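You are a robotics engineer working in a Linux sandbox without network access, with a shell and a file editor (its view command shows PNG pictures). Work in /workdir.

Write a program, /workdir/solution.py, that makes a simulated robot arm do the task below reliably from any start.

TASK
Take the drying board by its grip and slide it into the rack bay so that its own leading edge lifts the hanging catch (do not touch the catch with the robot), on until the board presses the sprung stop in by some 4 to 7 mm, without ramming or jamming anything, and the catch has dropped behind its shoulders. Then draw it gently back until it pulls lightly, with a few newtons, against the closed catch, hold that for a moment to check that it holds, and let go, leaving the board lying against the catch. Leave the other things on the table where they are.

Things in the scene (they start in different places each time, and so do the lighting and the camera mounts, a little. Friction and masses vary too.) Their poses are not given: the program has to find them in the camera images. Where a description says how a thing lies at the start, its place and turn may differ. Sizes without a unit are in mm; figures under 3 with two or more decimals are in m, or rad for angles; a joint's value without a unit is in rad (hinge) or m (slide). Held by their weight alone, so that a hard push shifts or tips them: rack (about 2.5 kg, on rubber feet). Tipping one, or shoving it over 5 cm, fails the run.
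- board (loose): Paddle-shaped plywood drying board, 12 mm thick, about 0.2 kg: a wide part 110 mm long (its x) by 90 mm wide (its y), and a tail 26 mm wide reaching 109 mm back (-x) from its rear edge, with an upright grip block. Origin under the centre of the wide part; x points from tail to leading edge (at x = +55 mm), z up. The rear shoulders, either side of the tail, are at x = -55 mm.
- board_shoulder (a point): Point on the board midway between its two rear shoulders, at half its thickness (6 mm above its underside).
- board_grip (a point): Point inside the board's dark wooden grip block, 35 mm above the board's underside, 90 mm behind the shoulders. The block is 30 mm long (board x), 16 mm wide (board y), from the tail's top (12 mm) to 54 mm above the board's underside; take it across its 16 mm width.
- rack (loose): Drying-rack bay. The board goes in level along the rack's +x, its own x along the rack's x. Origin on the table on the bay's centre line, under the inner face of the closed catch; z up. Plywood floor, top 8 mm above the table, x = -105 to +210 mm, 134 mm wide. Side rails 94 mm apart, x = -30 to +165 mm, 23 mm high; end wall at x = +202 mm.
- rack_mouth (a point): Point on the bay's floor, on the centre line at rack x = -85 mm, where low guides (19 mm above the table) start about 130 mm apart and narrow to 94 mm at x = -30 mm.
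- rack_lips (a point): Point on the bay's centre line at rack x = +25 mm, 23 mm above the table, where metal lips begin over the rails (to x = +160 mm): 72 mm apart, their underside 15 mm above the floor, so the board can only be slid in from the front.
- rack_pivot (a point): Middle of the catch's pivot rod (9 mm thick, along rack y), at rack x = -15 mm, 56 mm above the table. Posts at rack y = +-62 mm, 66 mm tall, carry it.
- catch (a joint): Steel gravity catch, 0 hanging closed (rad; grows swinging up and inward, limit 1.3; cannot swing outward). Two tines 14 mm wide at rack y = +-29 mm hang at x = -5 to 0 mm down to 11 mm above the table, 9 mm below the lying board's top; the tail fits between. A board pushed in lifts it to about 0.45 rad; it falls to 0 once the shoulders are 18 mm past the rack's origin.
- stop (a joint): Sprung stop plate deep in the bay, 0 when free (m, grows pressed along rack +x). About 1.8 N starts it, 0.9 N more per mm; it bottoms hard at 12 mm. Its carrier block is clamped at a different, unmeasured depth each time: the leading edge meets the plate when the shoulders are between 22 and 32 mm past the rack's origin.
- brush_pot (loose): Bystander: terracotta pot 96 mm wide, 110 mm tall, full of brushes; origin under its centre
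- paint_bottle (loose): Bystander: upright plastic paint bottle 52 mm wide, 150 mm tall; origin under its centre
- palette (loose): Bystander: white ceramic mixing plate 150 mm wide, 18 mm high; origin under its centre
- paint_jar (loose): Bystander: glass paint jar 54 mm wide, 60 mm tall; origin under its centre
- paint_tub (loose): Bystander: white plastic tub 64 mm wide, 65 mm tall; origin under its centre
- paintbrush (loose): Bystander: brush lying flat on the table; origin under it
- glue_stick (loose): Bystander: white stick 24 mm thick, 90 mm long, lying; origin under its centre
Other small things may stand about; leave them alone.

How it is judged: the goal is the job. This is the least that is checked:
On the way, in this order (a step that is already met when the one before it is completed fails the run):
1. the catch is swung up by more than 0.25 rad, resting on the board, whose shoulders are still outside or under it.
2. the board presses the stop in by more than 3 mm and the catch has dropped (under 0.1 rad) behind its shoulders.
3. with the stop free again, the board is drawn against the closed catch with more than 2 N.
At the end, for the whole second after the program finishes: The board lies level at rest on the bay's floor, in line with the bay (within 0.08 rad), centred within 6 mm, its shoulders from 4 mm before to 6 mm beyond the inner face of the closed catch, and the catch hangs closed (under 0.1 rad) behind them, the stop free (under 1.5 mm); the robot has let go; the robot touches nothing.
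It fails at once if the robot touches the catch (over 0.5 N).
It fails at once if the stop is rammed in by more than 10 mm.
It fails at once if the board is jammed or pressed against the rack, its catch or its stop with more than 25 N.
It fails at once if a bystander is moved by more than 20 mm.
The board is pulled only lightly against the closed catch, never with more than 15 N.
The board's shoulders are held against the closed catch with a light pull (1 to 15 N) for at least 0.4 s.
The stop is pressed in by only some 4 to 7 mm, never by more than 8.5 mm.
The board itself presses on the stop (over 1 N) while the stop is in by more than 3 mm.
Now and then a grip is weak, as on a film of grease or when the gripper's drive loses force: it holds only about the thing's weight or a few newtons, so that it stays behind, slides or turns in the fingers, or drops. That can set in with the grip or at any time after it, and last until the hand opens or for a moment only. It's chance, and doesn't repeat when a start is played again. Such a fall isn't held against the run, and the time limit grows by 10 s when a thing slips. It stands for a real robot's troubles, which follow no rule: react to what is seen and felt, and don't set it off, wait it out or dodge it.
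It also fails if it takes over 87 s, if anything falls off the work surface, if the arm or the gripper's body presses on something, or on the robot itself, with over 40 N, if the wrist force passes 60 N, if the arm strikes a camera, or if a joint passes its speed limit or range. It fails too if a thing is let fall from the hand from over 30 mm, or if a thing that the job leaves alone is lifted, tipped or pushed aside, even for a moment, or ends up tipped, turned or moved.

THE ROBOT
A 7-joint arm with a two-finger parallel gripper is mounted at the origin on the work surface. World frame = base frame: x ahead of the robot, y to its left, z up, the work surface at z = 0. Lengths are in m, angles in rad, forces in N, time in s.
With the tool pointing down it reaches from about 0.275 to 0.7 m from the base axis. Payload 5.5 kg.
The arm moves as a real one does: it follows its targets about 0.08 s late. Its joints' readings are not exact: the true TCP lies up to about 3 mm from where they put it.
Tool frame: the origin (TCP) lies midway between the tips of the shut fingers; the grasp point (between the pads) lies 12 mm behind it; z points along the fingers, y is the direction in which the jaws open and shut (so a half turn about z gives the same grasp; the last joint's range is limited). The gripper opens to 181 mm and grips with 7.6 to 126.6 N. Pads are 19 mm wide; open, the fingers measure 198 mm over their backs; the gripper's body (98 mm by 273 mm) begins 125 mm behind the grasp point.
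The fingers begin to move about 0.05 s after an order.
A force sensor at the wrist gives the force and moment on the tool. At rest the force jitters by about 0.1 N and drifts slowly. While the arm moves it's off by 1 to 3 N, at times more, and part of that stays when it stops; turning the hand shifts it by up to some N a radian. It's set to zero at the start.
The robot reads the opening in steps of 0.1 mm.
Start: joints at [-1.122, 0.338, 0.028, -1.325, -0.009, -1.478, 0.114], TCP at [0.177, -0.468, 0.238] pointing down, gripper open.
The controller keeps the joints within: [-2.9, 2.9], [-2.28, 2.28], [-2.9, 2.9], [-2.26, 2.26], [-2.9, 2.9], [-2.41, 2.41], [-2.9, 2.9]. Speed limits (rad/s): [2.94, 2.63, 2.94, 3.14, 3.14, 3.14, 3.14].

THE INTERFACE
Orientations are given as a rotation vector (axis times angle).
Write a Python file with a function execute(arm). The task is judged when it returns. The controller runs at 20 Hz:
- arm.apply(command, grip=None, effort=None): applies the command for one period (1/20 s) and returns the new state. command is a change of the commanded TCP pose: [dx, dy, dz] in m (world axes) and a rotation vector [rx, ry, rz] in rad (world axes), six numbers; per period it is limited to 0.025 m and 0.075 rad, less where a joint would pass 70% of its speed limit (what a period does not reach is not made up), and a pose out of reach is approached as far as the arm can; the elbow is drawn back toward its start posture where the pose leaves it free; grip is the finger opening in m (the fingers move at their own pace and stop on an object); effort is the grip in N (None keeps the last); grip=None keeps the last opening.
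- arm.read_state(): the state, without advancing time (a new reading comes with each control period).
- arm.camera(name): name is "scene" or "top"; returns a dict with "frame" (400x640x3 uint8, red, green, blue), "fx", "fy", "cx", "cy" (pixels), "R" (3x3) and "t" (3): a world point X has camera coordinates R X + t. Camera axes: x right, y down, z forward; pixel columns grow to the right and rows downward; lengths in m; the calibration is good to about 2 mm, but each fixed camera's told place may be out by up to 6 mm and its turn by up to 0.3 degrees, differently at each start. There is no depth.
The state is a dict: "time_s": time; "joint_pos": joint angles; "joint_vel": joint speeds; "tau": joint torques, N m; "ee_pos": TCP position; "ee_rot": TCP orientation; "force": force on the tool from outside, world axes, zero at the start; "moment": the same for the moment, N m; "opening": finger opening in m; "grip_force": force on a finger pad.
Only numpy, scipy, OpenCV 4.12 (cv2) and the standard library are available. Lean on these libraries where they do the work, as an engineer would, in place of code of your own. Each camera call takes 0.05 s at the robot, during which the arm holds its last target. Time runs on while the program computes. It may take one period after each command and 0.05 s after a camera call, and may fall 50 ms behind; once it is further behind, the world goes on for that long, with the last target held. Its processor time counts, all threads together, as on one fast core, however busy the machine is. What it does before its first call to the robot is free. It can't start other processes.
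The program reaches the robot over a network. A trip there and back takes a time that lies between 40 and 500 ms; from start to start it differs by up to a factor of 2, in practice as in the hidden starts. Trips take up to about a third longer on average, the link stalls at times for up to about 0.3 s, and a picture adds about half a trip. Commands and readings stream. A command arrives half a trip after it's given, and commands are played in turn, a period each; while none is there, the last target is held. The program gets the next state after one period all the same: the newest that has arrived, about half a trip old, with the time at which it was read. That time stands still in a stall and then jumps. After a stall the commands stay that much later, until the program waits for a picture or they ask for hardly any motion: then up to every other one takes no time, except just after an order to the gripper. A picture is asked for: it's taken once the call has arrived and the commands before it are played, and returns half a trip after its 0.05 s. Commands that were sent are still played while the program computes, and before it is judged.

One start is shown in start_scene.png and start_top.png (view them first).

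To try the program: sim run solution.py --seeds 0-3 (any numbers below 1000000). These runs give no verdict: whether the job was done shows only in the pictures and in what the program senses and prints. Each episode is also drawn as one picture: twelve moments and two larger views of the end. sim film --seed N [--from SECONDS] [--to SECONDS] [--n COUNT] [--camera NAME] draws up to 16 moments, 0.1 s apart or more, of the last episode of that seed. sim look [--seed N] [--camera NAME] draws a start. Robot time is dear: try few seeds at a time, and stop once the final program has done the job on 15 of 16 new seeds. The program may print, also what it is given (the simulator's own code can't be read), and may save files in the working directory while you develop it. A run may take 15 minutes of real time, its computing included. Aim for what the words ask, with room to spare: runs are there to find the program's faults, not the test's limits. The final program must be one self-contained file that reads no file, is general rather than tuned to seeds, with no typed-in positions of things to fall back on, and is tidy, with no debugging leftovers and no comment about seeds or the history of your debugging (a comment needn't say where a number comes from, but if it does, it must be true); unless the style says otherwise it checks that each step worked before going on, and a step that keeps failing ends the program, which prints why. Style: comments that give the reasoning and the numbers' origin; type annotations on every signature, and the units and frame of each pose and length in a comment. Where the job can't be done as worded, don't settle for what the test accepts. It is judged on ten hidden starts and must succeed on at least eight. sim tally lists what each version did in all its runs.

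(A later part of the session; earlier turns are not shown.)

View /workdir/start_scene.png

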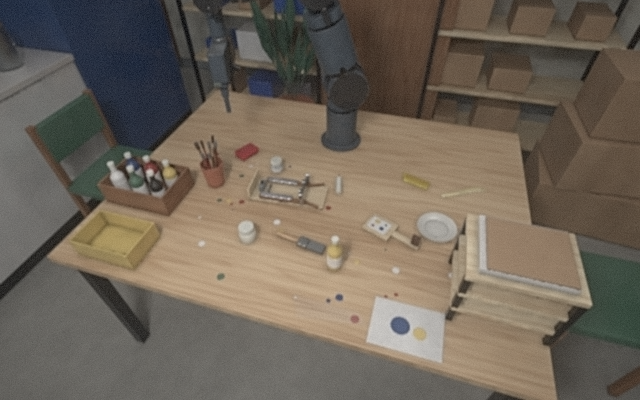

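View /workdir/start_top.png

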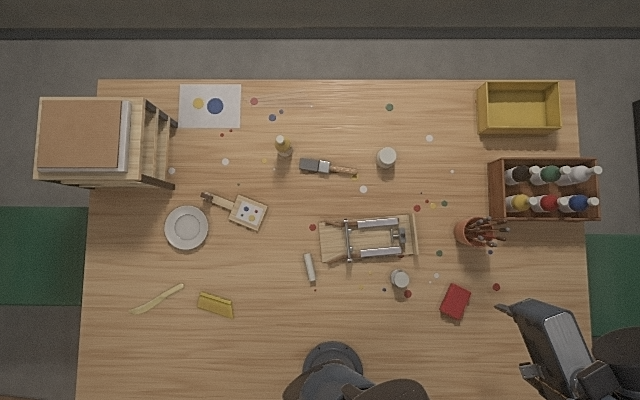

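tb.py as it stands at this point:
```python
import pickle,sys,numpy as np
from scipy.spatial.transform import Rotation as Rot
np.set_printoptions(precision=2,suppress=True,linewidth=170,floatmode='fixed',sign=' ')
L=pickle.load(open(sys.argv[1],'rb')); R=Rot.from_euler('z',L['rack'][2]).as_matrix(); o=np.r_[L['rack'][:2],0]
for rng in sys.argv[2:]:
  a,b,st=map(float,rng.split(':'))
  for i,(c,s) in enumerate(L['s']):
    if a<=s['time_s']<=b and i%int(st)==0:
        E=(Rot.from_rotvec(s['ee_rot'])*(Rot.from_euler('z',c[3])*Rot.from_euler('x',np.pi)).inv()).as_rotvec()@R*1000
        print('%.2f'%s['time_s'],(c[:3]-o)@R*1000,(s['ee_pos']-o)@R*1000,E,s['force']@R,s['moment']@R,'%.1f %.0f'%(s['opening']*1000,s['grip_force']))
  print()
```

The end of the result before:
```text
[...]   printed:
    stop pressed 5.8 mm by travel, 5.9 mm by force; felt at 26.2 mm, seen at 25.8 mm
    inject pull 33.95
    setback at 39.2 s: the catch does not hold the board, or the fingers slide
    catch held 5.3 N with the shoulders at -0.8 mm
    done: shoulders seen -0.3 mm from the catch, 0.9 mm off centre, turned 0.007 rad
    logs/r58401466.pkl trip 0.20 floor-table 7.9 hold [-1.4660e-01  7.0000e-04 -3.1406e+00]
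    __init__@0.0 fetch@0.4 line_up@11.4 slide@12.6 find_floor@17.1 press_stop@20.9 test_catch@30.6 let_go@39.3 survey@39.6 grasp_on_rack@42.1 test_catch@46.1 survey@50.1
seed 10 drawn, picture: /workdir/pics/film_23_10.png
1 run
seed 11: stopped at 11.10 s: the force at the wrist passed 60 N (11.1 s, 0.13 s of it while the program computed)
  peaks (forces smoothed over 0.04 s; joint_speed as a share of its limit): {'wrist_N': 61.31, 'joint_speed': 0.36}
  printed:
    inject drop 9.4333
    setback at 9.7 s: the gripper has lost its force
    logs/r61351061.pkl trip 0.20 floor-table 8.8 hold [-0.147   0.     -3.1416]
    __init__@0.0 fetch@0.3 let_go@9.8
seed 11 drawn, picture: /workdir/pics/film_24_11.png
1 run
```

```bash
cd /workdir; python3 tb.py logs/r61351061.pkl 9.4:11.2:1 | cut -c1-170; python3 tb.py logs/r63031507.pkl 5.4:6.8:1 17.2:18.4:1 | awk '{print $1,$(NF-1),$NF}' | tr '\n' ';'; echo; python3 tb.py logs/r47820766.pkl 7.0:9:1 | awk '{print $1,$(NF-1),$NF}' | tr '\n' ';';  python3 pl.py logs/r63031507.pkl 50 73 a.png; python3 pl.py logs/r47820766.pkl 27 55 b.png
```

View /workdir/a.png

View /workdir/b.png

```text
9.43 [-349.27  -59.44   53.45] [-328.95  -82.35   53.71] [  -0.69    1.40 -347.38] [-1.11  0.53 -1.77] [ 0.15  0.08  0.01] 15.6 99
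9.47 [-351.62  -56.24   53.45] [-333.11  -79.47   53.68] [  -0.78    1.43 -357.03] [-0.83  0.82 -2.51] [ 0.15  0.07  0.01] 15.6 99
9.53 [-353.61  -53.07   53.45] [-338.53  -75.49   53.65] [  -0.85    1.52 -347.20] [-1.02  0.67 -2.19] [ 0.14  0.09  0.01] 15.6 99
9.58 [-354.87  -49.92   53.45] [-342.73  -72.18   53.60] [  -0.98    1.61 -346.75] [-0.24  0.54 -1.65] [ 0.14  0.10 -0.01] 15.6 99
9.63 [-355.73  -46.80   53.45] [-346.49  -68.91   53.56] [  -1.08    1.63 -345.77] [-1.24  0.37 -1.73] [ 0.14  0.11  0.01] 15.6 99
9.68 [-356.22  -43.72   53.45] [-349.87  -65.69   53.53] [  -1.18    1.70 -343.88] [-0.48  1.16 -2.16] [ 0.14  0.13  0.00] 15.6 99
9.73 [-355.98  -40.66   53.45] [-352.80  -62.50   53.49] [  -1.27    1.82 -340.79] [-1.29 -0.11 -0.24] [-0.04  0.08 -0.00] 16.3 0
9.78 [-355.98  -40.66   53.45] [-355.18  -59.35   53.48] [  -1.32    1.80 -282.62] [-0.49  0.30 -0.12] [ 0.01  0.03 -0.01] 22.9 0
9.82 [-355.98  -40.66   53.45] [-356.90  -56.71   53.51] [  -1.28    1.91 -234.11] [-0.71  0.72 -0.26] [ 0.01  0.04  0.00] 27.0 0
9.88 [-355.98  -40.66   53.45] [-358.73  -53.06   53.48] [  -1.30    2.18 -166.56] [-0.27  0.04  0.49] [-0.00  0.05  0.00] 29.2 0
9.93 [-355.98  -40.66   53.45] [-359.68  -49.99   53.44] [  -1.37    2.25 -109.31] [-0.79  0.12  0.47] [ 0.01  0.04 -0.00] 29.7 0
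9.98 [-355.98  -40.66   53.45] [-360.19  -46.92   53.42] [ -1.38   2.37 -52.91] [-1.39  0.81  0.43] [ 0.01  0.04  0.00] 29.1 0
10.03 [-355.98  -40.66   53.45] [-360.75  -44.41   53.20] [ -1.87   3.64 -10.73] [-0.55  1.87  0.68] [ 0.15 -0.03  0.03] 22.6 0
10.07 [-355.98  -40.66   53.45] [-361.43  -43.51   52.75] [-2.47  5.15 -0.07] [-1.36 -0.59  2.19] [-0.44  0.12 -0.01] 14.9 1
10.13 [-355.98  -40.66   53.45] [-360.77  -42.28   52.77] [-1.15  4.56  5.45] [-3.87 -0.63  8.25] [-0.43  0.53 -0.02] 4.9 4
10.18 [-355.98  -40.66   53.45] [-359.13  -41.37   53.04] [ 0.16  2.68  5.98] [-0.83  0.61  0.26] [ 0.02  0.02 -0.01] 1.7 0
10.23 [-355.98  -40.66   53.45] [-357.72  -41.08   53.27] [ 0.26  1.56  4.62] [-0.69  1.07 -0.07] [-0.01  0.00  0.00] 0.6 0
10.28 [-355.98  -40.66   53.45] [-356.57  -40.80   53.60] [ 0.49  0.71  3.02] [-0.71  0.79  0.28] [-0.02 -0.01  0.00] 0.4 0
10.33 [-355.98  -40.66   53.45] [-355.76  -40.45   54.06] [ 1.05  0.15  1.75] [-0.91  0.72 -0.22] [-0.01 -0.01 -0.01] 0.4 0
10.38 [-355.98  -40.66   53.45] [-355.45  -40.23   54.57] [ 1.58  0.09  1.04] [-0.74  0.65  0.34] [ 0.01 -0.02  0.00] 0.4 0
10.43 [-355.98  -40.66   53.45] [-355.42  -40.24   54.84] [ 1.69  0.19  0.76] [-1.18  0.54  0.26] [ 0.00 -0.01 -0.00] 0.4 0
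10.48 [-355.98  -40.66   53.45] [-355.48  -40.43   54.83] [ 1.36  0.21  0.73] [-1.03  0.80  0.13] [-0.01  0.01  0.00] 0.4 0
10.53 [-355.98  -40.66   53.45] [-355.50  -40.69   54.60] [ 0.80  0.08  0.74] [-1.34  0.62 -0.10] [-0.01  0.02 -0.01] 0.4 0
10.58 [-355.98  -40.66   53.45] [-355.44  -40.91   54.35] [ 0.27 -0.17  0.71] [-1.13  0.76  0.10] [-0.01  0.01  0.00] 0.4 0
10.62 [-355.98  -40.66   52.20] [-355.34  -41.04   54.15] [-0.13 -0.37  0.61] [-0.83  0.82  0.05] [-0.02  0.02  0.00] 0.4 0
10.68 [-355.98  -40.66   50.95] [-355.19  -41.17   53.94] [-0.55 -0.66  0.45] [-1.13  0.70  0.16] [-0.00  0.02 -0.01] 0.4 0
10.72 [-355.98  -40.66   49.70] [-355.09  -41.21   53.87] [-0.70 -0.82  0.36] [-0.78  0.67 -0.17] [ 0.01  0.02 -0.00] 0.4 0
10.78 [-355.98  -40.66   48.45] [-355.02  -41.24   53.85] [-0.81 -0.89  0.23] [-0.90  0.52 -0.08] [ 0.00  0.01 -0.00] 0.4 0
10.82 [-355.98  -40.66   47.20] [-354.96  -41.26   53.86] [-0.89 -0.95  0.16] [-0.98  0.78  0.25] [ 0.01  0.01  0.00] 0.4 0
10.88 [-355.98  -40.66   45.95] [-354.97  -41.24   53.83] [-0.83 -0.90  0.09] [-0.61  0.44  0.61] [-0.03 -0.02 -0.01] 0.4 0
10.93 [-355.98  -40.66   44.70] [-355.40  -40.83   53.15] [ 0.14  0.09  0.03] [-1.02  1.07  0.37] [ 0.01  0.03 -0.02] 0.4 0
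10.97 [-355.98  -40.66   43.45] [-355.44  -40.58   52.61] [ 0.78  0.25 -0.01] [-0.53 -4.85 43.28] [-1.80 -0.05 -0.00] 0.4 22
11.03 [-355.98  -40.66   43.45] [-355.58  -40.10   52.50] [ 1.98  0.64 -0.30] [ 0.42 -8.01 50.39] [-2.74 -0.44 -0.01] 0.4 25

5.41 55.0 0;5.46 55.0 0;5.51 50.2 0;5.56 41.5 0;5.61 31.4 0;5.66 20.7 0;5.71 16.3 9;5.76 16.3 9;5.80 15.6 99;5.85 15.6 99;5.90 15.7 58;5.96 15.9 33;6.01 15.9 31;6.06 15.9 31;6.11 15.9 31;6.15 15.9 31;6.21 15.9 31;6.26 15.9 31;6.31 15.9 31;6.36 15.9 31;6.41 15.9 31;6.46 15.9 31;6.51 16.0 9;6.56 16.0 9;6.61 16.0 9;6.66 16.0 9;6.71 16.0 9;6.76 16.0 9;
7.03 15.6 100;7.08 15.6 100;7.13 15.6 100;7.18 15.6 100;7.23 15.6 100;7.28 15.6 100;7.33 15.6 100;7.38 15.6 100;7.43 15.6 100;7.48 15.6 100;7.53 15.6 100;7.58 15.6 100;7.63 15.6 100;7.67 15.6 100;7.73 15.6 100;7.78 15.6 100;7.83 15.6 100;7.88 15.6 100;7.92 15.6 100;7.97 15.6 100;8.02 15.6 100;8.08 15.8 42;8.13 15.6 99;8.18 15.6 100;8.23 15.6 100;8.28 15.6 100;8.33 15.6 100;8.38 15.6 100;8.43 15.6 100;8.48 15.6 100;8.53 15.6 100;8.58 15.6 100;8.63 15.6 100;8.68 15.6 100;8.72 15.6 100;8.78 15.6 100;8.83 15.6 100;8.88 15.9 9;8.93 16.0 9;8.97 16.0 9;
awk: cmd. line:1: (FILENAME=- FNR=29) fatal: attempt to access field -1
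awk: cmd. line:1: (FILENAME=- FNR=41) fatal: attempt to access field -1
```

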